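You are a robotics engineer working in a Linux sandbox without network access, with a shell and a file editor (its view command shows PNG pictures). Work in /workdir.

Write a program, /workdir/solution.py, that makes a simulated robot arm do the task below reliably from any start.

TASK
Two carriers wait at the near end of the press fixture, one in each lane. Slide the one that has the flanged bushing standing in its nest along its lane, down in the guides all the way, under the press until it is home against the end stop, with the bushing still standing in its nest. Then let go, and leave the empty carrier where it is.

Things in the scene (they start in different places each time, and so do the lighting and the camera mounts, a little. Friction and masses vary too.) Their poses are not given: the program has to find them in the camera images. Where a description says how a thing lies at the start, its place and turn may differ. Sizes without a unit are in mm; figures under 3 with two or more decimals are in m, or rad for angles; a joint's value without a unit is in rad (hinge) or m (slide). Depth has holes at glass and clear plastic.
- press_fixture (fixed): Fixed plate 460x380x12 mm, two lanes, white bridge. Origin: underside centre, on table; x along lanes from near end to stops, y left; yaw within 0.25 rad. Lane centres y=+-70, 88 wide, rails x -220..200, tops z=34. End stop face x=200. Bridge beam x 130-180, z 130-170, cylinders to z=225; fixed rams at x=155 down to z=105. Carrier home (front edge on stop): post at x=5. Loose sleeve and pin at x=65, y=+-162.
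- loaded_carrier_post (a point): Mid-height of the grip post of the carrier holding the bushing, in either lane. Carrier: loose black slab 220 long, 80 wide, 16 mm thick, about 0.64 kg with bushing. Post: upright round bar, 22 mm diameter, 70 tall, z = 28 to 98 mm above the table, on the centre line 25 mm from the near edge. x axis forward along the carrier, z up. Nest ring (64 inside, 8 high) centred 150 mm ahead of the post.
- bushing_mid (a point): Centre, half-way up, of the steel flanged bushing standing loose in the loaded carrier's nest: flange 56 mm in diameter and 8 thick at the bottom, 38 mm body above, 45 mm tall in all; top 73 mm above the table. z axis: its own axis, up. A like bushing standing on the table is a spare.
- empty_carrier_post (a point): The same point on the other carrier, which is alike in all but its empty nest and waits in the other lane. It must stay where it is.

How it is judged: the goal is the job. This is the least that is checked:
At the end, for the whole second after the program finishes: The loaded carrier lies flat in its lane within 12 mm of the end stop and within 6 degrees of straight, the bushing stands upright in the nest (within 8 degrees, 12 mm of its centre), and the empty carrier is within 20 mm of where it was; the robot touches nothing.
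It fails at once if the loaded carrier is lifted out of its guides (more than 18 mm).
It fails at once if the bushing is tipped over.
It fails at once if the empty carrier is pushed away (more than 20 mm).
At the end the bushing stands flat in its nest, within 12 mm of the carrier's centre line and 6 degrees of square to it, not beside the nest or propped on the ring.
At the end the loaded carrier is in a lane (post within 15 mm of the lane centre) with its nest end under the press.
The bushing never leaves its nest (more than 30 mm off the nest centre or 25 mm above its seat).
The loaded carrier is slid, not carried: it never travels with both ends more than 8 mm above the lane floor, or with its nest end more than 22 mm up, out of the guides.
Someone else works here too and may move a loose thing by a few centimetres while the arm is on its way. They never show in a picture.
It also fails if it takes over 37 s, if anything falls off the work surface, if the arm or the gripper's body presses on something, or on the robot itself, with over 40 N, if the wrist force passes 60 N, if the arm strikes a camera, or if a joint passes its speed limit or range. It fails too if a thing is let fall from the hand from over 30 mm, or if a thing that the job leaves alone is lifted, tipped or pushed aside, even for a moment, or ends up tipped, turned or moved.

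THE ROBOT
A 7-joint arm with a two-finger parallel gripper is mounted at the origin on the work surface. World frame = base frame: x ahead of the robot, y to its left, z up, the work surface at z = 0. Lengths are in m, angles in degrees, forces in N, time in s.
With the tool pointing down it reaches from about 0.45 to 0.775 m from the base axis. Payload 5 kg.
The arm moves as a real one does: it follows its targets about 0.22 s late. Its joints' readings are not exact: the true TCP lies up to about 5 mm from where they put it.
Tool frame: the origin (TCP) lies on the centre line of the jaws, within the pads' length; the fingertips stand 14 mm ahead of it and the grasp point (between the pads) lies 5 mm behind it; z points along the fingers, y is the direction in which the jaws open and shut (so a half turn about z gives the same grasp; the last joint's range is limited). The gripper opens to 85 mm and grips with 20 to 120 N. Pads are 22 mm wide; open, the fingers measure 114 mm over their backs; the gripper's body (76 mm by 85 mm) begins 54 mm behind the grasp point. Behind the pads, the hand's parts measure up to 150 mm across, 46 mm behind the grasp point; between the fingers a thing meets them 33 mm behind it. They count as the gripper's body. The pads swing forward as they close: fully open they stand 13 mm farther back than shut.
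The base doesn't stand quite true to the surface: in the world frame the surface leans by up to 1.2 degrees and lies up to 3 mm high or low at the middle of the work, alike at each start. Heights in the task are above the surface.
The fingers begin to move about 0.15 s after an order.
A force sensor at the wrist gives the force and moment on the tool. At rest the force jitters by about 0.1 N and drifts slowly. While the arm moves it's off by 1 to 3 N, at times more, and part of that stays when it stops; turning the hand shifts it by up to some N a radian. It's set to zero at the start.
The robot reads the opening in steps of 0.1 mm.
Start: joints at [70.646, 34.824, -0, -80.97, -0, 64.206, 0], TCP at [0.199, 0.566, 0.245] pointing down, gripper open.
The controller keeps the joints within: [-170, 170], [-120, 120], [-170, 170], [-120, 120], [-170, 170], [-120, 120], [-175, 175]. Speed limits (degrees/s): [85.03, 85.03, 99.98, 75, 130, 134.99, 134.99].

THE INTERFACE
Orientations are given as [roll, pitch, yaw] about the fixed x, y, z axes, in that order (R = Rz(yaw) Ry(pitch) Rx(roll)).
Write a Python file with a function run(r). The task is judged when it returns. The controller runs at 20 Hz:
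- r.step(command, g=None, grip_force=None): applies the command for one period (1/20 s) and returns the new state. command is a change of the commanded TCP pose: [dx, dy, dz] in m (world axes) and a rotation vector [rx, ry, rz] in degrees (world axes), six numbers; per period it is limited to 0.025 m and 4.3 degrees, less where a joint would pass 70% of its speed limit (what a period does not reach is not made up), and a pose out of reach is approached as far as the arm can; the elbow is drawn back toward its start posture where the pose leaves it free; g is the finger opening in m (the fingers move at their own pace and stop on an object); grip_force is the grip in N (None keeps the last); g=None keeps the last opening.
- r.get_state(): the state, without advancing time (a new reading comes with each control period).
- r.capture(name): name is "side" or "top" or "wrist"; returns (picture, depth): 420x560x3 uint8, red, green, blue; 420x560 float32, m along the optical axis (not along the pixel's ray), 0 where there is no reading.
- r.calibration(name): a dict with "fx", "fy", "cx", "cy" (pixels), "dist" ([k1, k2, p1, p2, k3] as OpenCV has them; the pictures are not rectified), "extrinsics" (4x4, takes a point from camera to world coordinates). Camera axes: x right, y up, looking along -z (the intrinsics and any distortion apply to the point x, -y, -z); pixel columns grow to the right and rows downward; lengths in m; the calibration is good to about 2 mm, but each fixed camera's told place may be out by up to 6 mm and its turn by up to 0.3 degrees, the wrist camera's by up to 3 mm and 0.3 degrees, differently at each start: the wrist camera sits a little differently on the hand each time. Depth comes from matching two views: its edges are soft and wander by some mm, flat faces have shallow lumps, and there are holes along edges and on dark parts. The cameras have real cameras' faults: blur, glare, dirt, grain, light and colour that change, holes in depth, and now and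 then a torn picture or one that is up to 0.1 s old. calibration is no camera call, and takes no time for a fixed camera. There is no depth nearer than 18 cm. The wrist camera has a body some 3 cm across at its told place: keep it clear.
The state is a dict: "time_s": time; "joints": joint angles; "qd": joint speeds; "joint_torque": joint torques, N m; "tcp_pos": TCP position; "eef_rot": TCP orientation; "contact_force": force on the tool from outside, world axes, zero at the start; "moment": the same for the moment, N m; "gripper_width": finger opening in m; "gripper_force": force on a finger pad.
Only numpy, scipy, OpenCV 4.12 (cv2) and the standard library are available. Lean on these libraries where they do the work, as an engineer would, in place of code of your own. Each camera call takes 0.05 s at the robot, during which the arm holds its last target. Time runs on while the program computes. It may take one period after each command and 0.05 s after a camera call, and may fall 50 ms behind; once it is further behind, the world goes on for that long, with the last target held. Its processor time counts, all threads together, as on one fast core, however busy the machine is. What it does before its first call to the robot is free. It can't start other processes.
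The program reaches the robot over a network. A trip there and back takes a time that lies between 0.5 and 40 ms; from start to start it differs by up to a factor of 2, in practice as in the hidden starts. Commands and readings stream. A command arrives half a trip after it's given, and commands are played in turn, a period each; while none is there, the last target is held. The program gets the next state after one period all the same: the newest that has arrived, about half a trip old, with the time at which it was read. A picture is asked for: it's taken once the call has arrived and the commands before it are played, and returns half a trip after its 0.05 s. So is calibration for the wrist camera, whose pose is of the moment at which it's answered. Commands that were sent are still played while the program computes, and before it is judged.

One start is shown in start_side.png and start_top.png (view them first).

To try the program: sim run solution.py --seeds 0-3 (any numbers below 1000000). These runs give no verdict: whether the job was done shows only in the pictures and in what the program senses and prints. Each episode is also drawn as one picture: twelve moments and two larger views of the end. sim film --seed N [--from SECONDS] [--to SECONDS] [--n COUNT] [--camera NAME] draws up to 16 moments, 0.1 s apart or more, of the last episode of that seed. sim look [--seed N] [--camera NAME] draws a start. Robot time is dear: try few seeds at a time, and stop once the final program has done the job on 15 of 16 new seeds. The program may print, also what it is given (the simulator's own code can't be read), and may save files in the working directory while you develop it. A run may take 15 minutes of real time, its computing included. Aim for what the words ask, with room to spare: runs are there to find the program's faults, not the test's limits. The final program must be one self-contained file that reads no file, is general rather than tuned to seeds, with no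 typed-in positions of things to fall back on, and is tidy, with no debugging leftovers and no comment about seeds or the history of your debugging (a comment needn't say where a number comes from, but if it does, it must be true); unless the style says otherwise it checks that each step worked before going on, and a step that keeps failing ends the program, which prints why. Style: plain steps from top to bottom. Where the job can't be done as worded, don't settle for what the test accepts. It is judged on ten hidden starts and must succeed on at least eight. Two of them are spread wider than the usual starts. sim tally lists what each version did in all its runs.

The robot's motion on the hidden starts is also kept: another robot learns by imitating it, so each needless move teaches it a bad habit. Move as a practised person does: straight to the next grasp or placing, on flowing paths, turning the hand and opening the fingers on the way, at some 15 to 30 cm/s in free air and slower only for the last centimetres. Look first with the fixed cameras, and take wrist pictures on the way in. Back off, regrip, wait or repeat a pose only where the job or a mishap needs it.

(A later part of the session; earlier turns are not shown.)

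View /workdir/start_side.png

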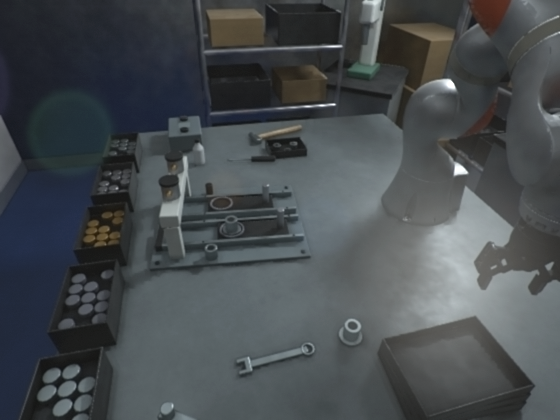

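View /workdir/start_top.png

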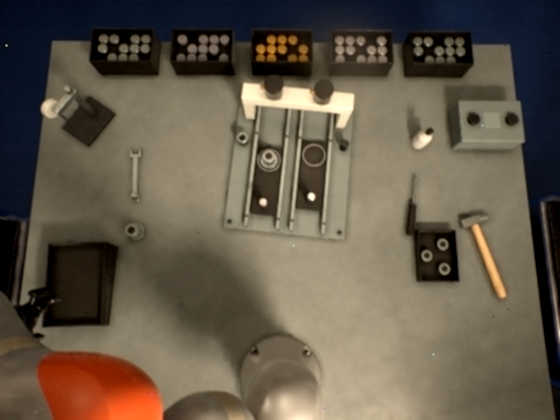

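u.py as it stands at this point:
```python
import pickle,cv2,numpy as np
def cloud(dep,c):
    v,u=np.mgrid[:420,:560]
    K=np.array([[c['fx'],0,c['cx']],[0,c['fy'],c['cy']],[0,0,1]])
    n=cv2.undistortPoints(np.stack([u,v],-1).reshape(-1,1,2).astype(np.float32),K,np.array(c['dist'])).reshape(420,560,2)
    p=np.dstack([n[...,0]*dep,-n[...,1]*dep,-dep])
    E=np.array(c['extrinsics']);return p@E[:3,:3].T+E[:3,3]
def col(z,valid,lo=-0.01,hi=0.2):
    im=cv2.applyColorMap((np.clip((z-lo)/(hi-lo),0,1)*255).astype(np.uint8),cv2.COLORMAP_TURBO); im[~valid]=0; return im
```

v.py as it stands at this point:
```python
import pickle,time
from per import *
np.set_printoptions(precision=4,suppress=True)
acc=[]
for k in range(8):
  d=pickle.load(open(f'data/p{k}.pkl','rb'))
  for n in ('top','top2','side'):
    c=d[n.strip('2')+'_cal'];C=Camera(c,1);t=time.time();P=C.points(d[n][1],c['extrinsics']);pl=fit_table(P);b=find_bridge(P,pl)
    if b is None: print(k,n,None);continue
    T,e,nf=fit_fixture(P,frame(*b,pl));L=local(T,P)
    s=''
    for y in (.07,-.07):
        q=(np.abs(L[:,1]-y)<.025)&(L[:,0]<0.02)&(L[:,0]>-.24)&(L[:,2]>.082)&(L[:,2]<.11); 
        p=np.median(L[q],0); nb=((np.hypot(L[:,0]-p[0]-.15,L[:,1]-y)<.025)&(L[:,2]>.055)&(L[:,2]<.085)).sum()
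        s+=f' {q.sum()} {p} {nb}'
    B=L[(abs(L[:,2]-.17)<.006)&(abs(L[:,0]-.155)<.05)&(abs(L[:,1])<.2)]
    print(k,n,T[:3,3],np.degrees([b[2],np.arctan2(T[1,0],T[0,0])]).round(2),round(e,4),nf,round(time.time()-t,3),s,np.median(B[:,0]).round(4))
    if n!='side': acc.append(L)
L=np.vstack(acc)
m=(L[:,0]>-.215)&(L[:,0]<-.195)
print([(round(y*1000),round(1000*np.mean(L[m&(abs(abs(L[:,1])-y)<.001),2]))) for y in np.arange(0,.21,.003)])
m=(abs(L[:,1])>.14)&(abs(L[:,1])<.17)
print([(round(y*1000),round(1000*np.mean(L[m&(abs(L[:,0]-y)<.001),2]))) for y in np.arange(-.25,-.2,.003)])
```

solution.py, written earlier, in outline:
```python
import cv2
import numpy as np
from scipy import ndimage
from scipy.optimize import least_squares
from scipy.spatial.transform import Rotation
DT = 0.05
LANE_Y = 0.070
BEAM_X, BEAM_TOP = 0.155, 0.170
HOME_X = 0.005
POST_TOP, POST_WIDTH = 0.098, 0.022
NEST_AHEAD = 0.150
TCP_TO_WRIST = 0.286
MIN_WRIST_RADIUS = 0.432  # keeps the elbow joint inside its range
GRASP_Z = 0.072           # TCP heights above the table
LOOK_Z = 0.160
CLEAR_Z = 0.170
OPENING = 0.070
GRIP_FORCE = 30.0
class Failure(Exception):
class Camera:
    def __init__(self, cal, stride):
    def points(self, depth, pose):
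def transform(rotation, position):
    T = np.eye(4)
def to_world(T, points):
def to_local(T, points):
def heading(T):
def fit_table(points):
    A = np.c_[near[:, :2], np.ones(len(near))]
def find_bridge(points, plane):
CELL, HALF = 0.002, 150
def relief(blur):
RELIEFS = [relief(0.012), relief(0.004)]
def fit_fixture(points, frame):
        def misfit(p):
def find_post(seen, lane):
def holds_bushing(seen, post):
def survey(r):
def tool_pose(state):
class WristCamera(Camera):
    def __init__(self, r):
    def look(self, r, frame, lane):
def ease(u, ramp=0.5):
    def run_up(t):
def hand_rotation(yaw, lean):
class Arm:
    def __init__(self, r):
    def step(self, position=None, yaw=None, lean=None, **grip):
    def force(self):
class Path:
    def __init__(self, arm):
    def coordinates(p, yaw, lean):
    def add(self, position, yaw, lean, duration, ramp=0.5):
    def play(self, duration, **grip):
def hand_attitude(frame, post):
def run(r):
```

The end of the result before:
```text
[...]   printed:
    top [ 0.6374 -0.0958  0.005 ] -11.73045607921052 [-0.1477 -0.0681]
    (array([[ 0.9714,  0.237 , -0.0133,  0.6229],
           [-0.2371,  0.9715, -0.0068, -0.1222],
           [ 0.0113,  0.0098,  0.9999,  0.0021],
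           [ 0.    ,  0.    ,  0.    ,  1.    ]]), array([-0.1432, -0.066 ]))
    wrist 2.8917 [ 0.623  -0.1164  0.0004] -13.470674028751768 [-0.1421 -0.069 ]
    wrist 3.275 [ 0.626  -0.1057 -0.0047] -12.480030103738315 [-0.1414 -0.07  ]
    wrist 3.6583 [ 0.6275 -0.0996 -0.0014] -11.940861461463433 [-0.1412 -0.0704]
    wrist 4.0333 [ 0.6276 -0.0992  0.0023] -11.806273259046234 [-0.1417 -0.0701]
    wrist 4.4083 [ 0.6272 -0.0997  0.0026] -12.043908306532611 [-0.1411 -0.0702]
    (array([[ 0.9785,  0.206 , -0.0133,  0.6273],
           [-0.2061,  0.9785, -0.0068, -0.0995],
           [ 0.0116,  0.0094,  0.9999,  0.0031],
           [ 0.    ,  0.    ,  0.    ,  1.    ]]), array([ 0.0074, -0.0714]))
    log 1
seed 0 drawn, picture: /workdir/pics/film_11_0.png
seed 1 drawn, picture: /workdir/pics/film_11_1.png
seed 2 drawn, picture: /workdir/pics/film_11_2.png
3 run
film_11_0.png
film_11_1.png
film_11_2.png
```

```bash
cd /workdir; cat > lg.py <<'E'
import pickle,sys,numpy as np
np.set_printoptions(precision=1,suppress=True,linewidth=200,floatmode='fixed')
L=pickle.load(open(f'logs/{sys.argv[1]}.pkl','rb'));t0=float(sys.argv[2]);ev=int(sys.argv[3]) if len(sys.argv)>3 else 1
cmd=None;i=0
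S=[e for e in L if e[0]=='step']
yaw=np.radians(S[-1][3]['eef_rot'][2]);R=np.array([[np.cos(yaw),-np.sin(yaw),0],[np.sin(yaw),np.cos(yaw),0],[0,0,1]])
cmd=L[0][3]['tcp_pos'].copy()
for e in L:
    if e[0]=='cap': print('cap',e[1],e[3]['time_s'],e[4]['time_s'])
    if e[0]=='step':
        s=e[3];cmd=cmd+e[1][:3];i+=1
        if s['time_s']>t0 and i%ev==0: print(f"{s['time_s']:.2f}",cmd@R*1000,s['tcp_pos']@R*1000,'F',s['contact_force']@R,'M',s['moment']@R*10,f"w {s['gripper_width']*1000:.1f} {s['gripper_force']:.0f} J4 {s['joints'][3]:.1f} v {np.linalg.norm(e[1][:3])*20:.3f}")
E
python lg.py 0 4.5; cat > v.py <<'E'
from u import *
import sys
L=pickle.load(open(f'logs/{sys.argv[1]}.pkl','rb'))
C=[e for e in L if e[0]=='cap' and e[1]=='wrist']
C=[C[i] for i in (0,2,-2,-1)]
cv2.imwrite('a.png',np.hstack([np.vstack([e[2][0][:,:,::-1],col(e[2][1],e[2][1]>0,.17,.4)]) for e in C]))
E
python v.py 0
```

View /workdir/a.png

View /workdir/pics/film_11_0.png

```text
cap top 0.0 0.0583
cap wrist 2.225 2.2833
cap wrist 2.7833 2.85
cap wrist 3.15 3.2167
cap wrist 3.5167 3.5833
cap wrist 3.8833 3.95
cap wrist 4.25 4.3083
4.51 [426.8  65.5 160.9] [426.8  65.5 160.9] F [ 1.1 -1.0 -0.2] M [-0.4 -0.4 -0.1] w 70.1 0 J4 -115.1 v 0.000
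4.56 [426.8  65.5 160.9] [426.8  65.5 160.9] F [ 1.2 -0.7 -0.1] M [-0.3 -0.4 -0.1] w 70.1 0 J4 -115.1 v 0.000
4.61 [426.8  65.5 160.9] [426.8  65.5 160.9] F [ 0.9 -0.9 -0.0] M [-0.3 -0.5 -0.1] w 70.1 0 J4 -115.1 v 0.000
4.66 [426.8  65.5 160.8] [426.8  65.5 160.9] F [ 1.1 -0.9  0.0] M [-0.4 -0.4 -0.1] w 70.1 0 J4 -115.1 v 0.002
4.71 [426.9  65.5 160.1] [426.8  65.5 160.9] F [ 1.1 -0.9 -0.0] M [-0.3 -0.4 -0.1] w 70.1 0 J4 -115.1 v 0.013
4.76 [426.9  65.4 158.4] [426.8  65.5 160.9] F [ 1.1 -0.9 -0.1] M [-0.4 -0.4 -0.1] w 70.1 0 J4 -115.1 v 0.035
4.81 [427.0  65.3 155.2] [426.9  65.5 160.7] F [ 1.0 -1.1  0.2] M [-0.4 -0.4 -0.1] w 70.1 0 J4 -115.1 v 0.064
4.86 [427.1  65.1 150.4] [426.9  65.5 160.2] F [ 1.1 -1.0  0.3] M [-0.4 -0.3 -0.1] w 70.1 0 J4 -115.1 v 0.097
4.91 [427.3  64.8 143.9] [426.9  65.5 159.0] F [ 1.4 -0.9  0.5] M [-0.4 -0.4 -0.1] w 70.1 0 J4 -115.1 v 0.129
4.96 [427.5  64.5 136.0] [427.0  65.4 157.0] F [ 1.0 -0.9  0.9] M [-0.4 -0.3 -0.1] w 70.1 0 J4 -115.2 v 0.158
5.01 [427.7  64.2 127.0] [427.2  65.2 153.7] F [ 1.4 -1.1  0.8] M [-0.3 -0.3 -0.1] w 70.1 0 J4 -115.3 v 0.180
5.06 [427.9  63.8 117.5] [427.4  65.1 149.2] F [ 1.3 -1.3  0.7] M [-0.4 -0.5 -0.2] w 70.1 0 J4 -115.4 v 0.191
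5.11 [428.2  63.4 108.0] [427.6  64.9 143.5] F [ 0.4 -1.2  0.5] M [-0.4 -0.3 -0.1] w 70.1 0 J4 -115.5 v 0.191
5.16 [428.4  63.1  99.0] [427.8  64.7 136.6] F [ 0.3 -1.7 -0.1] M [-0.4 -0.4 -0.1] w 70.1 0 J4 -115.7 v 0.180
5.21 [428.6  62.8  91.1] [428.1  64.4 128.8] F [ 1.4 -1.5  0.1] M [-0.4 -0.3 -0.1] w 70.1 0 J4 -115.8 v 0.158
5.26 [428.8  62.5  84.6] [428.3  64.1 120.5] F [ 1.5 -1.5  0.3] M [-0.4 -0.5 -0.1] w 70.1 0 J4 -115.9 v 0.129
5.31 [428.9  62.3  79.8] [428.5  63.7 112.2] F [ 1.8 -1.4 -1.1] M [-0.4 -0.6 -0.2] w 70.1 0 J4 -116.0 v 0.097
5.36 [429.0  62.2  76.6] [428.7  63.4 104.1] F [ 1.1 -0.8 -0.2] M [-0.4 -0.4 -0.1] w 70.1 0 J4 -116.1 v 0.064
5.41 [429.0  62.1  74.9] [428.8  63.1  96.9] F [ 0.7 -0.6 -1.4] M [-0.4 -0.5 -0.2] w 70.1 0 J4 -116.1 v 0.035
5.46 [429.0  62.1  74.2] [428.9  62.8  90.6] F [ 0.8 -1.3 -1.0] M [-0.4 -0.4 -0.1] w 70.1 0 J4 -116.2 v 0.013
5.51 [429.0  62.1  74.1] [428.9  62.6  85.6] F [ 1.1 -1.4 -0.9] M [-0.4 -0.5 -0.2] w 70.1 0 J4 -116.2 v 0.002
5.56 [429.0  62.1  74.1] [428.9  62.4  81.8] F [ 1.2 -0.9 -0.6] M [-0.4 -0.4 -0.1] w 70.1 0 J4 -116.2 v 0.000
5.61 [429.0  62.1  74.1] [428.9  62.3  79.2] F [ 1.0 -0.7 -0.6] M [-0.3 -0.4 -0.1] w 70.1 0 J4 -116.2 v 0.000
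5.66 [429.0  62.1  74.1] [428.9  62.2  77.3] F [ 1.3 -0.9 -0.7] M [-0.4 -0.4 -0.1] w 70.1 0 J4 -116.2 v 0.000
5.71 [429.0  62.1  74.1] [429.0  62.2  76.1] F [ 1.5 -1.3 -0.3] M [-0.5 -0.5 -0.1] w 70.1 0 J4 -116.2 v 0.000
5.76 [429.0  62.1  74.1] [429.0  62.1  75.4] F [ 1.4 -1.1 -0.2] M [-0.4 -0.4 -0.1] w 70.1 0 J4 -116.2 v 0.000
5.81 [429.0  62.1  74.1] [429.0  62.1  74.9] F [ 1.2 -0.6 -0.3] M [-0.3 -0.5 -0.1] w 70.1 0 J4 -116.2 v 0.000
5.86 [429.0  62.1  74.1] [429.0  62.1  74.6] F [ 1.2 -0.7 -0.1] M [-0.4 -0.4 -0.1] w 70.1 0 J4 -116.2 v 0.000
5.91 [429.0  62.1  74.1] [429.0  62.1  74.4] F [ 1.2 -0.8 -0.4] M [-0.4 -0.5 -0.1] w 66.5 0 J4 -116.2 v 0.000
5.96 [429.0  62.1  74.1] [429.0  62.1  74.3] F [ 1.2 -0.9 -0.3] M [-0.4 -0.5 -0.2] w 59.4 0 J4 -116.2 v 0.000
6.01 [429.0  62.1  74.1] [429.0  62.1  74.2] F [ 1.1 -0.7 -0.1] M [-0.4 -0.5 -0.1] w 52.0 0 J4 -116.2 v 0.000
6.06 [429.0  62.1  74.1] [429.0  62.1  74.2] F [ 1.2 -0.8 -0.2] M [-0.3 -0.5 -0.1] w 44.4 0 J4 -116.2 v 0.000
6.11 [429.0  62.1  74.1] [429.0  62.1  74.1] F [ 1.2 -0.9 -0.2] M [-0.4 -0.4 -0.2] w 36.8 0 J4 -116.2 v 0.000
6.16 [429.0  62.1  74.1] [429.0  62.1  74.1] F [ 1.2 -0.8 -0.3] M [-0.3 -0.4 -0.1] w 29.3 0 J4 -116.2 v 0.000
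6.21 [429.0  62.1  74.1] [429.0  62.1  74.1] F [ 1.3 -4.1  4.4] M [-8.7 -0.5  0.1] w 21.8 6 J4 -116.2 v 0.000
6.26 [429.0  62.1  74.1] [429.0  62.1  74.2] F [-0.3 -1.6  7.1] M [1.7 2.7 0.0] w 21.3 29 J4 -116.2 v 0.000
6.31 [429.0  62.1  74.1] [429.0  62.1  74.2] F [-0.4 -1.8  6.8] M [1.7 2.7 0.0] w 21.3 29 J4 -116.2 v 0.000
6.36 [429.0  62.1  74.1] [429.0  62.1  74.2] F [-0.3 -1.8  6.9] M [1.7 2.8 0.1] w 21.3 29 J4 -116.2 v 0.000
6.41 [429.0  62.1  74.1] [429.0  62.1  74.2] F [-0.3 -1.7  7.1] M [1.7 2.8 0.1] w 21.3 29 J4 -116.2 v 0.000
6.46 [429.0  62.1  74.1] [429.0  62.1  74.2] F [-0.4 -1.8  7.0] M [1.7 2.8 0.0] w 21.3 29 J4 -116.2 v 0.000
6.51 [429.0  62.1  74.1] [429.0  62.1  74.2] F [-0.4 -1.9  7.2] M [1.7 2.8 0.0] w 21.3 29 J4 -116.2 v 0.000
6.56 [429.0  62.1  74.1] [429.0  62.1  74.2] F [-0.3 -1.9  7.0] M [1.7 2.8 0.1] w 21.3 29 J4 -116.2 v 0.000
6.61 [429.0  62.1  74.1] [429.0  62.1  74.2] F [-0.3 -1.6  7.0] M [1.7 2.9 0.1] w 21.3 29 J4 -116.2 v 0.000
6.66 [429.0  62.1  74.1] [429.0  62.1  74.2] F [-0.5 -1.7  7.3] M [1.7 2.8 0.1] w 21.3 29 J4 -116.2 v 0.000
6.71 [429.0  62.1  74.1] [429.0  62.1  74.2] F [-0.6 -1.8  7.1] M [1.7 2.9 0.1] w 21.3 29 J4 -116.2 v 0.000
6.76 [429.0  62.1  74.1] [429.0  62.1  74.2] F [-0.4 -1.8  7.3] M [1.7 2.9 0.1] w 21.3 29 J4 -116.2 v 0.001
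6.81 [429.2  62.1  74.1] [429.0  62.1  74.2] F [-0.3 -1.9  7.2] M [1.7 2.9 0.1] w 21.3 29 J4 -116.2 v 0.004
6.86 [429.7  62.1  74.1] [429.0  62.1  74.2] F [-0.8 -1.8  7.3] M [1.7 3.4 0.1] w 21.3 29 J4 -116.2 v 0.010
6.91 [430.6  62.1  74.1] [429.0  62.1  74.2] F [-1.8 -1.9  8.3] M [1.5 5.3 0.0] w 21.3 29 J4 -116.2 v 0.018
6.96 [432.0  62.1  74.1] [429.1  62.1  74.2] F [-2.6 -1.4  9.5] M [ 2.7  6.8 -0.1] w 21.3 29 J4 -116.2 v 0.028
7.01 [434.0  62.1  74.1] [429.4  62.1  74.2] F [-2.5 -1.2  9.0] M [3.4 6.7 0.2] w 21.3 29 J4 -116.1 v 0.040
7.06 [436.5  62.1  74.1] [430.0  62.1  74.2] F [-2.9 -1.1  9.1] M [3.4 7.0 0.2] w 21.3 29 J4 -116.0 v 0.051
7.11 [439.7  62.1  74.2] [430.9  62.1  74.2] F [-3.3 -0.8  9.5] M [3.5 7.3 0.3] w 21.3 29 J4 -115.9 v 0.063
7.16 [443.4  62.1  74.2] [432.3  62.2  74.2] F [-3.1 -0.6 10.3] M [3.6 7.4 0.3] w 21.3 29 J4 -115.7 v 0.073
7.21 [447.4  62.1  74.2] [434.1  62.2  74.2] F [-3.4 -0.8  9.9] M [3.7 7.6 0.4] w 21.3 29 J4 -115.4 v 0.082
7.26 [451.8  62.1  74.3] [436.5  62.2  74.2] F [-3.4 -0.8  9.9] M [3.6 7.6 0.3] w 21.3 29 J4 -115.0 v 0.087
7.31 [456.3  62.1  74.3] [439.4  62.2  74.3] F [-3.0 -1.1 10.3] M [3.5 7.7 0.4] w 21.3 29 J4 -114.5 v 0.091
7.36 [460.9  62.1  74.3] [442.7  62.2  74.3] F [-3.1 -1.0 11.0] M [3.5 7.9 0.3] w 21.3 29 J4 -114.0 v 0.091
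7.41 [465.4  62.1  74.4] [446.4  62.2  74.3] F [-3.5 -0.8 11.3] M [3.6 7.9 0.3] w 21.3 29 J4 -113.3 v 0.091
7.46 [470.0  62.1  74.4] [450.4  62.2  74.4] F [-3.4 -0.6 11.4] M [3.6 7.9 0.3] w 21.3 29 J4 -112.7 v 0.091
7.51 [474.5  62.1  74.4] [454.6  62.2  74.4] F [-3.4 -0.6 11.5] M [3.8 8.0 0.3] w 21.3 29 J4 -112.0 v 0.091
7.56 [479.1  62.1  74.4] [458.9  62.2  74.4] F [-3.1 -0.6 12.0] M [3.7 8.2 0.3] w 21.3 29 J4 -111.3 v 0.091
7.61 [483.6  62.1  74.5] [463.3  62.2  74.5] F [-3.3 -0.9 12.0] M [3.6 8.3 0.3] w 21.3 29 J4 -110.5 v 0.091
7.66 [488.2  62.1  74.5] [467.8  62.2  74.5] F [-3.5 -1.1 12.6] M [3.7 8.4 0.3] w 21.3 29 J4 -109.8 v 0.091
7.71 [492.7  62.1  74.5] [472.3  62.2  74.6] F [-3.6 -0.6 12.8] M [3.7 8.6 0.3] w 21.3 30 J4 -109.0 v 0.091
7.76 [497.3  62.1  74.6] [476.8  62.2  74.6] F [-3.6 -0.7 13.6] M [3.7 8.6 0.3] w 21.3 30 J4 -108.2 v 0.091
7.81 [501.9  62.1  74.6] [481.3  62.2  74.6] F [-3.2 -0.8 13.2] M [3.6 8.7 0.3] w 21.3 30 J4 -107.4 v 0.091
7.86 [506.4  62.1  74.6] [485.9  62.2  74.7] F [-3.1 -0.9 14.3] M [3.6 8.8 0.2] w 21.3 30 J4 -106.7 v 0.091
7.91 [511.0  62.1  74.7] [490.4  62.2  74.7] F [-3.8 -0.4 14.4] M [3.8 9.0 0.3] w 21.3 30 J4 -105.9 v 0.091
7.96 [515.5  62.1  74.7] [495.0  62.2  74.8] F [-4.0 -1.1 14.3] M [3.6 9.3 0.3] w 21.3 30 J4 -105.1 v 0.091
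8.01 [520.1  62.1  74.7] [499.5  62.2  74.8] F [-3.9 -1.3 14.5] M [3.7 9.3 0.2] w 21.3 30 J4 -104.3 v 0.091
8.06 [524.6  62.1  74.8] [504.1  62.2  74.8] F [-3.7 -0.7 14.5] M [3.7 9.4 0.3] w 21.3 30 J4 -103.5 v 0.091
8.11 [529.2  62.1  74.8] [508.7  62.2  74.9] F [-3.8 -1.0 15.3] M [3.7 9.5 0.3] w 21.3 30 J4 -102.7 v 0.091
8.16 [533.7  62.1  74.8] [513.2  62.2  74.9] F [-4.2 -1.3 15.2] M [3.6 9.6 0.2] w 21.3 30 J4 -101.9 v 0.091
8.21 [538.1  62.1  74.9] [517.8  62.2  75.0] F [-4.7 -0.9 15.8] M [3.7 9.8 0.3] w 21.3 30 J4 -101.0 v 0.087
8.26 [542.1  62.1  74.9] [522.3  62.2  75.0] F [-3.5 -1.1 15.6] M [3.7 9.7 0.2] w 21.3 30 J4 -100.2 v 0.082
8.31 [545.8  62.1  74.9] [526.8  62.2  75.1] F [-4.1 -1.3 15.9] M [3.7 9.8 0.3] w 21.3 30 J4 -99.4 v 0.073
8.36 [548.9  62.1  74.9] [531.3  62.2  75.1] F [-3.8 -1.9 16.0] M [3.7 9.8 0.3] w 21.3 30 J4 -98.6 v 0.063
8.41 [551.5  62.1  75.0] [535.5  62.2  75.1] F [-3.9 -1.2 16.2] M [3.8 9.8 0.3] w 21.3 30 J4 -97.8 v 0.051
8.46 [553.5  62.1  75.0] [539.5  62.2  75.2] F [-3.9 -1.0 16.3] M [3.8 9.7 0.3] w 21.3 30 J4 -97.1 v 0.040
8.51 [554.9  62.1  75.0] [543.1  62.2  75.2] F [-3.9 -0.3 16.2] M [3.9 9.7 0.3] w 21.3 30 J4 -96.4 v 0.028
8.56 [555.8  62.1  75.0] [546.3  62.2  75.2] F [-3.7 -1.1 16.6] M [3.9 9.8 0.3] w 21.3 30 J4 -95.8 v 0.018
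8.61 [556.3  62.1  75.0] [548.9  62.2  75.3] F [-3.6 -1.6 16.1] M [3.9 9.8 0.3] w 21.3 30 J4 -95.3 v 0.010
8.66 [556.5  62.1  75.0] [551.1  62.2  75.3] F [-3.7 -1.6 16.4] M [3.9 9.9 0.3] w 21.3 30 J4 -94.9 v 0.004
8.71 [556.5  62.1  75.0] [552.8  62.2  75.3] F [-3.7 -1.3 17.1] M [ 4.0 10.0  0.3] w 21.3 30 J4 -94.6 v 0.001
8.76 [557.0  62.1  75.0] [554.0  62.2  75.3] F [-3.4 -0.7 16.9] M [ 4.0 10.0  0.3] w 21.3 30 J4 -94.4 v 0.010
8.81 [557.5  62.1  75.0] [554.9  62.2  75.3] F [-4.0 -1.0 16.8] M [ 4.0 10.2  0.3] w 21.3 30 J4 -94.2 v 0.010
8.86 [558.0  62.1  75.0] [555.6  62.2  75.3] F [-4.3 -1.0 16.7] M [ 3.9 10.3  0.4] w 21.3 30 J4 -94.1 v 0.010
8.91 [558.5  62.1  75.0] [556.1  62.2  75.4] F [-4.3 -1.2 17.1] M [ 3.9 10.4  0.3] w 21.3 30 J4 -94.0 v 0.010
8.96 [559.0  62.1  75.0] [556.7  62.2  75.4] F [-4.3 -1.3 17.0] M [ 4.0 10.4  0.3] w 21.3 30 J4 -93.9 v 0.010
9.01 [559.5  62.1  75.0] [557.2  62.2  75.4] F [-4.4 -1.2 17.2] M [ 3.9 10.5  0.4] w 21.3 30 J4 -93.8 v 0.010
9.06 [560.0  62.1  75.0] [557.7  62.2  75.4] F [-4.7 -1.3 17.0] M [ 3.9 10.5  0.3] w 21.3 30 J4 -93.7 v 0.010
9.11 [560.5  62.1  75.0] [558.2  62.2  75.4] F [-4.6 -1.4 17.1] M [ 3.9 10.5  0.3] w 21.3 30 J4 -93.6 v 0.010
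9.16 [561.0  62.1  75.0] [558.7  62.2  75.4] F [-4.3 -1.1 17.2] M [ 4.0 10.5  0.3] w 21.3 30 J4 -93.5 v 0.010
9.21 [561.5  62.1  75.0] [559.2  62.2  75.4] F [-4.6 -1.5 17.2] M [ 4.0 10.6  0.4] w 21.3 30 J4 -93.4 v 0.010
9.26 [562.0  62.1  75.0] [559.7  62.2  75.4] F [-4.5 -1.2 17.6] M [ 4.1 10.6  0.3] w 21.3 30 J4 -93.3 v 0.010
9.31 [562.5  62.1  75.0] [560.2  62.2  75.4] F [-4.4 -1.4 17.5] M [ 4.0 10.6  0.3] w 21.3 30 J4 -93.2 v 0.010
9.36 [563.0  62.1  75.0] [560.7  62.2  75.4] F [-4.3 -0.8 17.5] M [ 4.1 10.6  0.3] w 21.3 30 J4 -93.1 v 0.010
9.41 [563.5  62.1  75.0] [561.2  62.2  75.4] F [-4.6 -1.1 17.7] M [ 4.0 10.7  0.3] w 21.3 30 J4 -93.0 v 0.010
9.46 [564.0  62.1  75.0] [561.8  62.2  75.4] F [-4.5 -1.2 17.6] M [ 4.0 10.7  0.2] w 21.3 30 J4 -92.9 v 0.010
9.51 [564.5  62.1  75.1] [562.3  62.2  75.4] F [-4.4 -1.0 17.4] M [ 4.0 10.7  0.3] w 21.3 30 J4 -92.8 v 0.010
9.56 [565.0  62.1  75.1] [562.8  62.2  75.4] F [-4.3 -1.0 17.7] M [ 4.0 10.8  0.3] w 21.3 30 J4 -92.7 v 0.010
9.61 [565.5  62.1  75.1] [563.3  62.2  75.4] F [-4.2 -1.3 17.9] M [ 4.0 10.8  0.3] w 21.3 30 J4 -92.6 v 0.010
9.66 [566.0  62.1  75.1] [563.8  62.2  75.4] F [-4.4 -1.5 17.9] M [ 3.9 10.8  0.3] w 21.3 30 J4 -92.5 v 0.010
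9.71 [566.5  62.1  75.1] [564.3  62.2  75.5] F [-4.5 -1.3 17.7] M [ 3.9 10.8  0.3] w 21.3 30 J4 -92.4 v 0.010
9.76 [567.0  62.1  75.1] [564.8  62.2  75.5] F [-4.4 -1.4 17.9] M [ 3.9 10.9  0.3] w 21.3 30 J4 -92.3 v 0.010
9.81 [567.5  62.1  75.1] [565.3  62.2  75.5] F [-4.5 -1.5 18.1] M [ 3.9 10.8  0.3] w 21.3 30 J4 -92.2 v 0.010
9.86 [568.0  62.1  75.1] [565.8  62.2  75.5] F [-4.7 -1.3 18.1] M [ 4.0 10.9  0.3] w 21.3 30 J4 -92.1 v 0.010
9.91 [568.5  62.1  75.1] [566.3  62.2  75.5] F [-4.6 -1.3 18.2] M [ 4.0 10.9  0.3] w 21.3 30 J4 -92.0 v 0.010
9.96 [569.0  62.1  75.1] [566.8  62.2  75.5] F [-4.6 -1.5 18.3] M [ 3.9 10.9  0.3] w 21.3 30 J4 -91.9 v 0.010
10.01 [569.5  62.1  75.1] [567.2  62.2  75.5] F [-10.3  -1.3  22.5] M [ 3.8 22.3  0.3] w 21.3 30 J4 -91.8 v 0.010
10.06 [570.0  62.1  75.1] [567.3  62.2  75.5] F [-15.5  -1.1  27.6] M [ 3.7 32.6  0.1] w 21.3 31 J4 -91.7 v 0.010
10.11 [570.0  62.1  75.1] [567.4  62.2  75.4] F [-21.6  -1.4  32.4] M [ 3.7 43.7  0.0] w 21.3 31 J4 -91.7 v 0.000
10.16 [570.0  62.1  75.1] [567.5  62.2  75.4] F [-26.8  -1.3  37.1] M [ 3.6 54.4 -0.1] w 21.3 32 J4 -91.6 v 0.000
10.21 [570.0  62.1  75.1] [567.5  62.2  75.4] F [-30.9  -1.5  40.4] M [ 3.5 62.3 -0.1] w 21.3 32 J4 -91.5 v 0.000
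10.26 [570.0  62.1  75.1] [567.6  62.2  75.4] F [-33.8  -1.6  43.0] M [ 3.4 67.6 -0.3] w 21.3 32 J4 -91.5 v 0.000
10.31 [570.0  62.1  75.1] [567.8  62.2  75.3] F [-25.7  -1.5  29.4] M [ 2.5 52.9 -1.6] w 21.3 31 J4 -91.4 v 0.000
10.36 [570.0  62.1  75.1] [567.9  62.2  75.2] F [-30.2  -1.2  35.2] M [ 2.6 61.1 -1.5] w 21.3 32 J4 -91.4 v 0.000
10.41 [570.0  62.1  75.1] [567.9  62.2  75.2] F [-31.2  -1.1  35.7] M [ 2.7 62.6 -1.6] w 21.3 32 J4 -91.4 v 0.000
10.46 [570.0  62.1  75.1] [567.9  62.2  75.2] F [-31.6  -1.2  36.2] M [ 2.8 63.5 -1.6] w 21.3 32 J4 -91.4 v 0.000
10.51 [570.0  62.1  75.1] [567.9  62.2  75.2] F [-31.9  -1.0  36.4] M [ 2.7 64.2 -1.6] w 21.3 32 J4 -91.4 v 0.000
10.56 [570.0  62.1  75.1] [567.9  62.2  75.2] F [-32.2  -1.1  36.7] M [ 2.8 64.4 -1.6] w 21.3 32 J4 -91.4 v 0.000
10.61 [570.0  62.1  75.1] [567.9  62.2  75.2] F [-32.2  -1.2  36.4] M [ 2.8 64.6 -1.6] w 21.3 32 J4 -91.4 v 0.000
10.66 [570.0  62.1  75.1] [568.9  62.2  75.1] F [ 2.2 -1.7  0.6] M [-0.5 -0.8 -0.2] w 24.8 0 J4 -91.4 v 0.000
10.71 [570.0  62.1  75.1] [569.9  62.1  75.1] F [ 1.7 -1.1  0.1] M [-0.3 -0.8 -0.1] w 32.1 0 J4 -91.3 v 0.000
10.76 [570.0  62.1  75.1] [570.0  62.1  75.1] F [ 1.1 -1.1  0.2] M [-0.4 -0.4 -0.1] w 39.6 0 J4 -91.3 v 0.000
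10.81 [570.0  62.1  75.1] [570.0  62.1  75.1] F [ 1.1 -1.0  0.3] M [-0.3 -0.5 -0.1] w 46.9 0 J4 -91.3 v 0.000
10.86 [570.0  62.1  75.1] [570.0  62.1  75.1] F [ 1.2 -0.9  0.3] M [-0.3 -0.5 -0.1] w 54.4 0 J4 -91.3 v 0.000
10.91 [570.0  62.1  75.1] [570.0  62.1  75.1] F [ 1.3 -0.9  0.2] M [-0.3 -0.4 -0.1] w 61.7 0 J4 -91.3 v 0.000
10.96 [570.0  62.1  75.1] [570.0  62.1  75.1] F [ 1.1 -1.0  0.2] M [-0.4 -0.4 -0.1] w 68.7 0 J4 -91.3 v 0.000
11.01 [570.0  62.1  75.1] [570.0  62.1  75.1] F [ 1.1 -0.9  0.1] M [-0.4 -0.4 -0.1] w 69.9 0 J4 -91.3 v 0.000
11.06 [570.0  62.1  75.1] [570.0  62.1  75.1] F [ 1.2 -1.1  0.0] M [-0.4 -0.4 -0.1] w 69.9 0 J4 -91.3 v 0.000
11.11 [570.0  62.1  75.2] [570.0  62.1  75.1] F [ 0.9 -0.9  0.1] M [-0.3 -0.5 -0.2] w 69.9 0 J4 -91.3 v 0.003
11.16 [570.0  62.1  76.2] [570.0  62.1  75.1] F [ 1.0 -1.0  0.1] M [-0.3 -0.4 -0.0] w 69.9 0 J4 -91.3 v 0.020
11.21 [570.0  62.1  78.7] [570.0  62.1  75.1] F [ 1.0 -0.8 -0.2] M [-0.4 -0.4 -0.1] w 69.9 0 J4 -91.3 v 0.050
11.26 [570.0  62.1  83.3] [569.9  62.1  75.4] F [ 1.0 -1.2 -0.3] M [-0.4 -0.4 -0.1] w 69.9 0 J4 -91.3 v 0.091
11.31 [570.0  62.1  90.0] [569.9  62.1  76.1] F [ 0.9 -1.2 -0.8] M [-0.3 -0.4 -0.2] w 69.9 0 J4 -91.3 v 0.134
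11.36 [570.0  62.1  98.7] [569.9  62.1  77.7] F [ 0.8 -1.1 -1.3] M [-0.4 -0.3 -0.2] w 69.9 0 J4 -91.3 v 0.175
11.41 [570.0  62.1 109.0] [569.9  62.1  80.6] F [ 1.5 -1.4 -2.0] M [-0.3 -0.4 -0.2] w 69.9 0 J4 -91.3 v 0.205
11.46 [570.0  62.1 120.1] [569.9  62.1  85.1] F [ 1.6 -1.2 -2.0] M [-0.4 -0.5 -0.1] w 69.9 0 J4 -91.3 v 0.222
11.51 [570.0  62.1 131.2] [569.9  62.1  91.2] F [ 1.2 -0.9 -2.2] M [-0.3 -0.4 -0.1] w 69.9 0 J4 -91.2 v 0.222
11.56 [570.0  62.1 141.5] [570.0  62.1  98.7] F [ 0.7 -1.2 -0.9] M [-0.4 -0.4 -0.1] w 69.9 0 J4 -91.2 v 0.205
11.61 [570.0  62.1 150.2] [570.1  62.1 107.5] F [ 0.7 -1.4 -0.6] M [-0.4 -0.3 -0.1] w 69.9 0 J4 -91.1 v 0.175
11.66 [570.0  62.1 156.9] [570.3  62.1 116.9] F [ 1.5 -1.4  0.3] M [-0.4 -0.4 -0.1] w 69.9 0 J4 -90.9 v 0.134
11.71 [570.0  62.1 161.5] [570.4  62.2 126.4] F [ 1.3 -1.2  0.5] M [-0.4 -0.6 -0.2] w 69.9 0 J4 -90.8 v 0.091
11.76 [570.0  62.1 164.0] [570.4  62.2 135.3] F [ 1.3 -1.4  1.2] M [-0.4 -0.4 -0.1] w 69.9 0 J4 -90.6 v 0.050
11.81 [570.0  62.1 164.9] [570.4  62.2 143.3] F [ 0.9 -1.2  1.2] M [-0.3 -0.4 -0.1] w 69.9 0 J4 -90.4 v 0.020
11.86 [570.0  62.1 165.1] [570.4  62.2 149.8] F [ 0.7 -1.4  1.5] M [-0.4 -0.5 -0.1] w 69.9 0 J4 -90.3 v 0.003
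11.91 [570.0  62.1 165.1] [570.4  62.2 154.8] F [ 1.7 -0.9  1.5] M [-0.3 -0.4 -0.1] w 69.9 0 J4 -90.2 v 0.000
11.96 [570.0  62.1 165.1] [570.3  62.1 158.4] F [ 1.8 -0.9  0.6] M [-0.4 -0.4 -0.1] w 69.9 0 J4 -90.1 v 0.000
12.01 [570.0  62.1 165.1] [570.2  62.1 160.8] F [ 1.2 -1.4  0.1] M [-0.5 -0.5 -0.1] w 69.9 0 J4 -90.0 v 0.000
12.06 [570.0  62.1 165.1] [570.2  62.1 162.4] F [ 1.1 -0.7  0.1] M [-0.4 -0.4 -0.1] w 69.9 0 J4 -90.0 v 0.000
12.11 [570.0  62.1 165.1] [570.1  62.1 163.4] F [ 1.3 -1.0  0.3] M [-0.4 -0.4 -0.1] w 69.9 0 J4 -90.0 v 0.000
12.16 [570.0  62.1 165.1] [570.1  62.1 164.0] F [ 1.2 -0.8 -0.1] M [-0.4 -0.4 -0.1] w 69.9 0 J4 -89.9 v 0.000
cap wrist 12.1583 12.225
```

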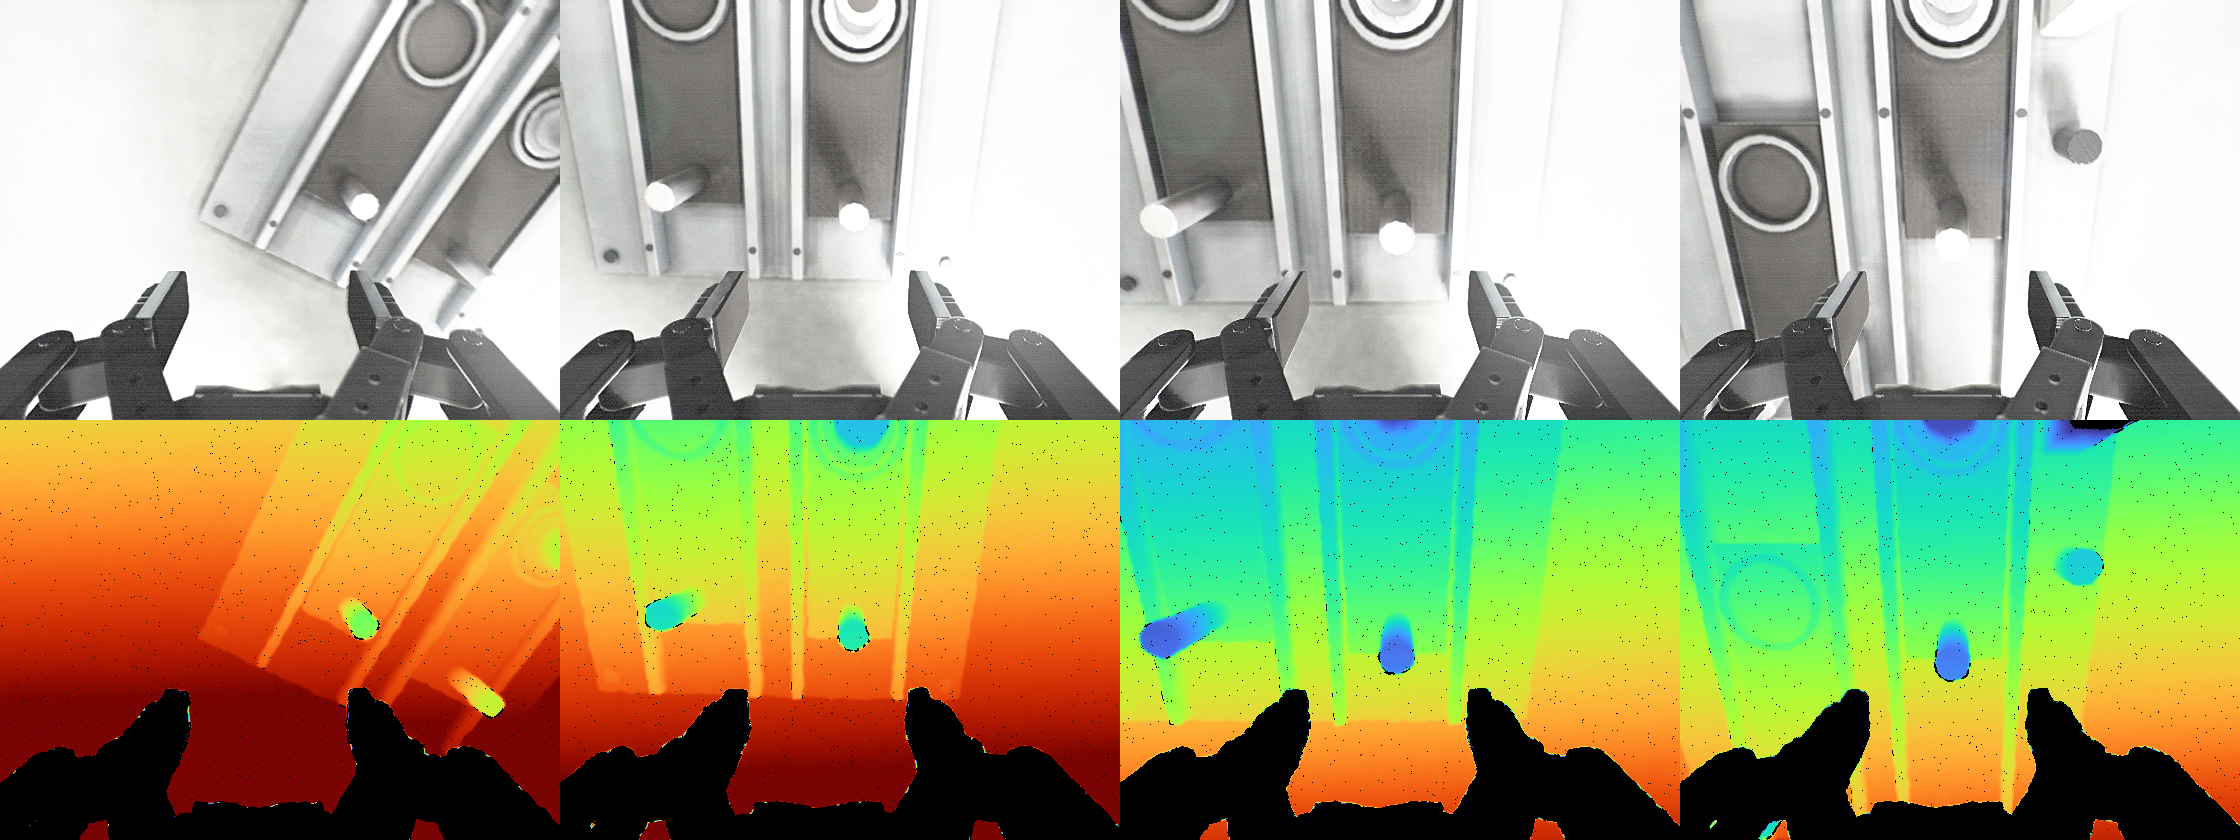

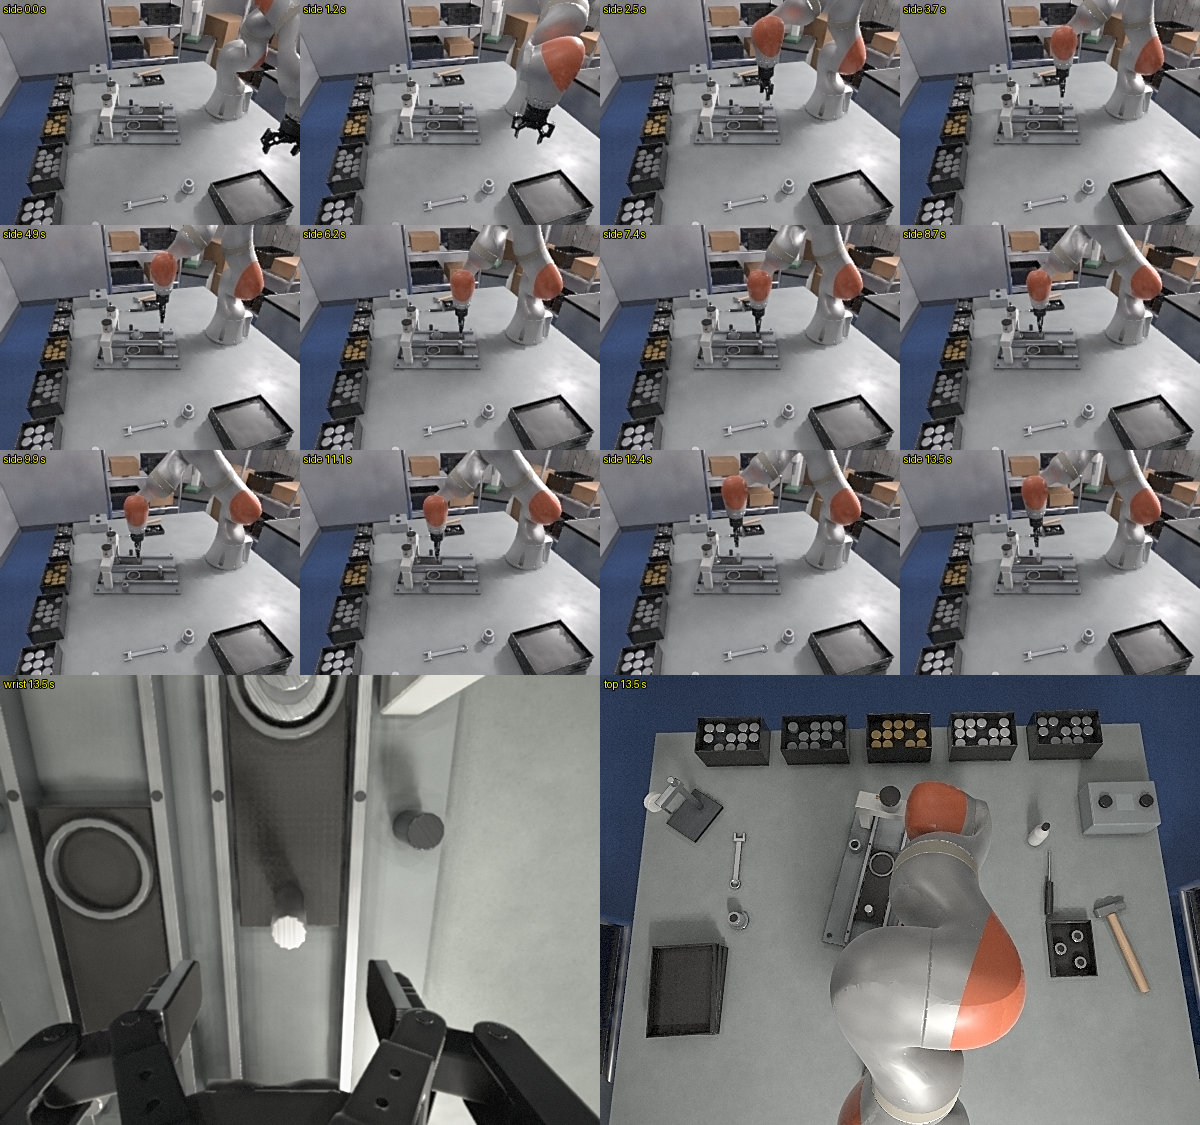

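```bash
cd /workdir; cat > v.py <<'E'
import pickle,time
from solution import *
np.set_printoptions(precision=4,suppress=True,linewidth=200)
for k in range(3):
    L=pickle.load(open(f'logs/{k}.pkl','rb'))
    class R:
        def calibration(s,n): return [e for e in L if e[0]=='cal' and e[1]==n][0][2]
        def capture(s,n): return L[1][2]
        def get_state(s): return L[0][3]
    fr,lane,post=survey(R());W=WristCamera(R());print(W.mount[:3,3],'top',post)
    S=[e[3] for e in L if e[0]=='step']
    g=[s for s in S if s['gripper_force']>10]
    f=np.array([s['contact_force']@fr[:3,0] for s in g]);i=np.where(f[10:]-f[7:-3]<-4.5)[0][-1];i=np.where((f[10:]-f[9:-1]<-2.5))[0];i=i[i>30][0]+10
    print('true post x',.005-(g[i]['tcp_pos']-g[3]['tcp_pos'])@fr[:3,0], 'Fz',g[3]['contact_force'][2],g[i-3]['contact_force'][2],'Fx',f[i-3:i+6])
    for e in [e for e in L if e[0]=='cap' and e[1]=='wrist'][:-1]:
        a,b=e[3],e[4];u=(b['time_s']-.05-a['time_s'])/(b['time_s']-a['time_s'])
        st={q:a[q]*(1-u)+b[q]*u for q in ('tcp_pos',)};st['eef_rot']=a['eef_rot'].copy();st['eef_rot'][2]+=u*(b['eef_rot'][2]-a['eef_rot'][2])
        t=time.time();P=W.points(e[2][1],tool_pose(st)@W.mount);F=fit_fixture(P,fr);s=to_local(F,P);p=find_post(s,lane);t=time.time()-t
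        top=s[(np.hypot(*(s[:,:2]-p).T)<.02)&(s[:,2]>.08)];zt=np.percentile(top[:,2],80)
        print(round(a['time_s'],2),round(np.linalg.norm(a['tcp_pos']-b['tcp_pos'])/(b['time_s']-a['time_s']),3),F[:3,3],round(np.degrees(heading(F)),2),p,round(zt,4),[top[top[:,2]>zt-d,0].mean().round(4) for d in (.002,.003)],np.percentile(top[top[:,2]>zt-.003,0],[2,98]),round(t,3))
E
python v.py
```

```text
[ 0.0744  0.0077 -0.1293] top [-0.1379 -0.0705]
true post x -0.13314295168861276 Fz 7.069250504915912 18.05817279946276 Fx [ -4.5998  -4.4984  -4.4368 -10.1015 -15.3186 -21.333  -26.582  -30.6463 -33.5434]
2.23 0.295 [ 0.5785 -0.0025  0.0036] -13.59 [-0.1326 -0.0661] 0.0967 [np.float64(-0.133), np.float64(-0.1328)] [-0.1403 -0.1251] 0.014
2.78 0.232 [ 0.5714 -0.0249  0.0022] -16.14 [-0.1309 -0.0689] 0.0975 [np.float64(-0.1319), np.float64(-0.1318)] [-0.1404 -0.1232] 0.016
3.15 0.137 [ 0.5759 -0.0042  0.0038] -14.21 [-0.1304 -0.0704] 0.0977 [np.float64(-0.1308), np.float64(-0.1305)] [-0.1397 -0.1213] 0.016
3.52 0.07 [ 0.5759 -0.0039  0.0039] -13.85 [-0.1309 -0.0706] 0.0978 [np.float64(-0.1311), np.float64(-0.131)] [-0.1402 -0.1225] 0.014
3.88 0.005 [ 0.5757 -0.004   0.0038] -13.77 [-0.1307 -0.0706] 0.0978 [np.float64(-0.1311), np.float64(-0.1309)] [-0.1405 -0.1225] 0.014
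4.25 0.0 [ 0.576  -0.0041  0.0038] -13.8 [-0.1308 -0.0706] 0.0978 [np.float64(-0.1312), np.float64(-0.131)] [-0.14   -0.1227] 0.014
[ 0.0744  0.0078 -0.1293] top [-0.1477 -0.0681]
true post x -0.14378679585842266 Fz 6.130010835125316 2.326857686499871 Fx [ -2.7559  -2.5601  -2.867  -11.4988 -17.6909 -23.4824 -27.9425 -31.0073 -33.2829]
2.24 0.357 [ 0.6283 -0.1016  0.0025] -11.99 [-0.143  -0.0656] 0.0978 [np.float64(-0.1435), np.float64(-0.1434)] [-0.1516 -0.135 ] 0.013
2.82 0.289 [ 0.6273 -0.0999  0.0021] -12.0 [-0.1416 -0.0684] 0.0982 [np.float64(-0.142), np.float64(-0.1418)] [-0.1495 -0.1337] 0.015
3.19 0.148 [ 0.6273 -0.1001  0.0011] -11.85 [-0.1414 -0.0697] 0.0983 [np.float64(-0.1419), np.float64(-0.1418)] [-0.1508 -0.1336] 0.014
3.58 0.069 [ 0.6273 -0.0996  0.0021] -11.97 [-0.1408 -0.0702] 0.098 [np.float64(-0.1412), np.float64(-0.1412)] [-0.1502 -0.1327] 0.014
3.96 0.004 [ 0.6275 -0.0993  0.0026] -11.81 [-0.1416 -0.07  ] 0.0979 [np.float64(-0.1421), np.float64(-0.1419)] [-0.1515 -0.1335] 0.013
4.33 0.0 [ 0.6276 -0.0999  0.0025] -12.16 [-0.1414 -0.0704] 0.0981 [np.float64(-0.1418), np.float64(-0.1417)] [-0.1505 -0.1339] 0.014
[ 0.0744  0.0077 -0.1293] top [-0.1361 -0.0728]
true post x -0.1325338163826892 Fz 5.236343165147782 13.275591192380723 Fx [ -4.9895  -5.3181  -5.3009 -11.9544 -17.9828 -23.8471 -27.7837 -30.6463 -32.6664]
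2.23 0.287 [0.6393 0.1231 0.006 ] 12.86 [-0.1315 -0.0653] 0.0976 [np.float64(-0.1318), np.float64(-0.1317)] [-0.1403 -0.1231] 0.014
2.8 0.234 [0.6384 0.1237 0.0061] 12.94 [-0.1303 -0.068 ] 0.0979 [np.float64(-0.1308), np.float64(-0.1307)] [-0.14   -0.1221] 0.014
3.17 0.14 [0.6387 0.1242 0.0062] 12.81 [-0.1311 -0.07  ] 0.0977 [np.float64(-0.1317), np.float64(-0.1316)] [-0.1409 -0.1232] 0.013
3.54 0.071 [0.6393 0.1233 0.0067] 12.63 [-0.1306 -0.0699] 0.0974 [np.float64(-0.1311), np.float64(-0.1311)] [-0.1403 -0.1227] 0.014
3.91 0.005 [0.6391 0.124  0.0065] 12.59 [-0.1306 -0.0706] 0.0973 [np.float64(-0.1311), np.float64(-0.1309)] [-0.1406 -0.1222] 0.014
4.28 0.0 [0.6392 0.1244 0.0066] 12.73 [-0.1312 -0.0706] 0.0973 [np.float64(-0.1315), np.float64(-0.1315)] [-0.1413 -0.1227] 0.014
```

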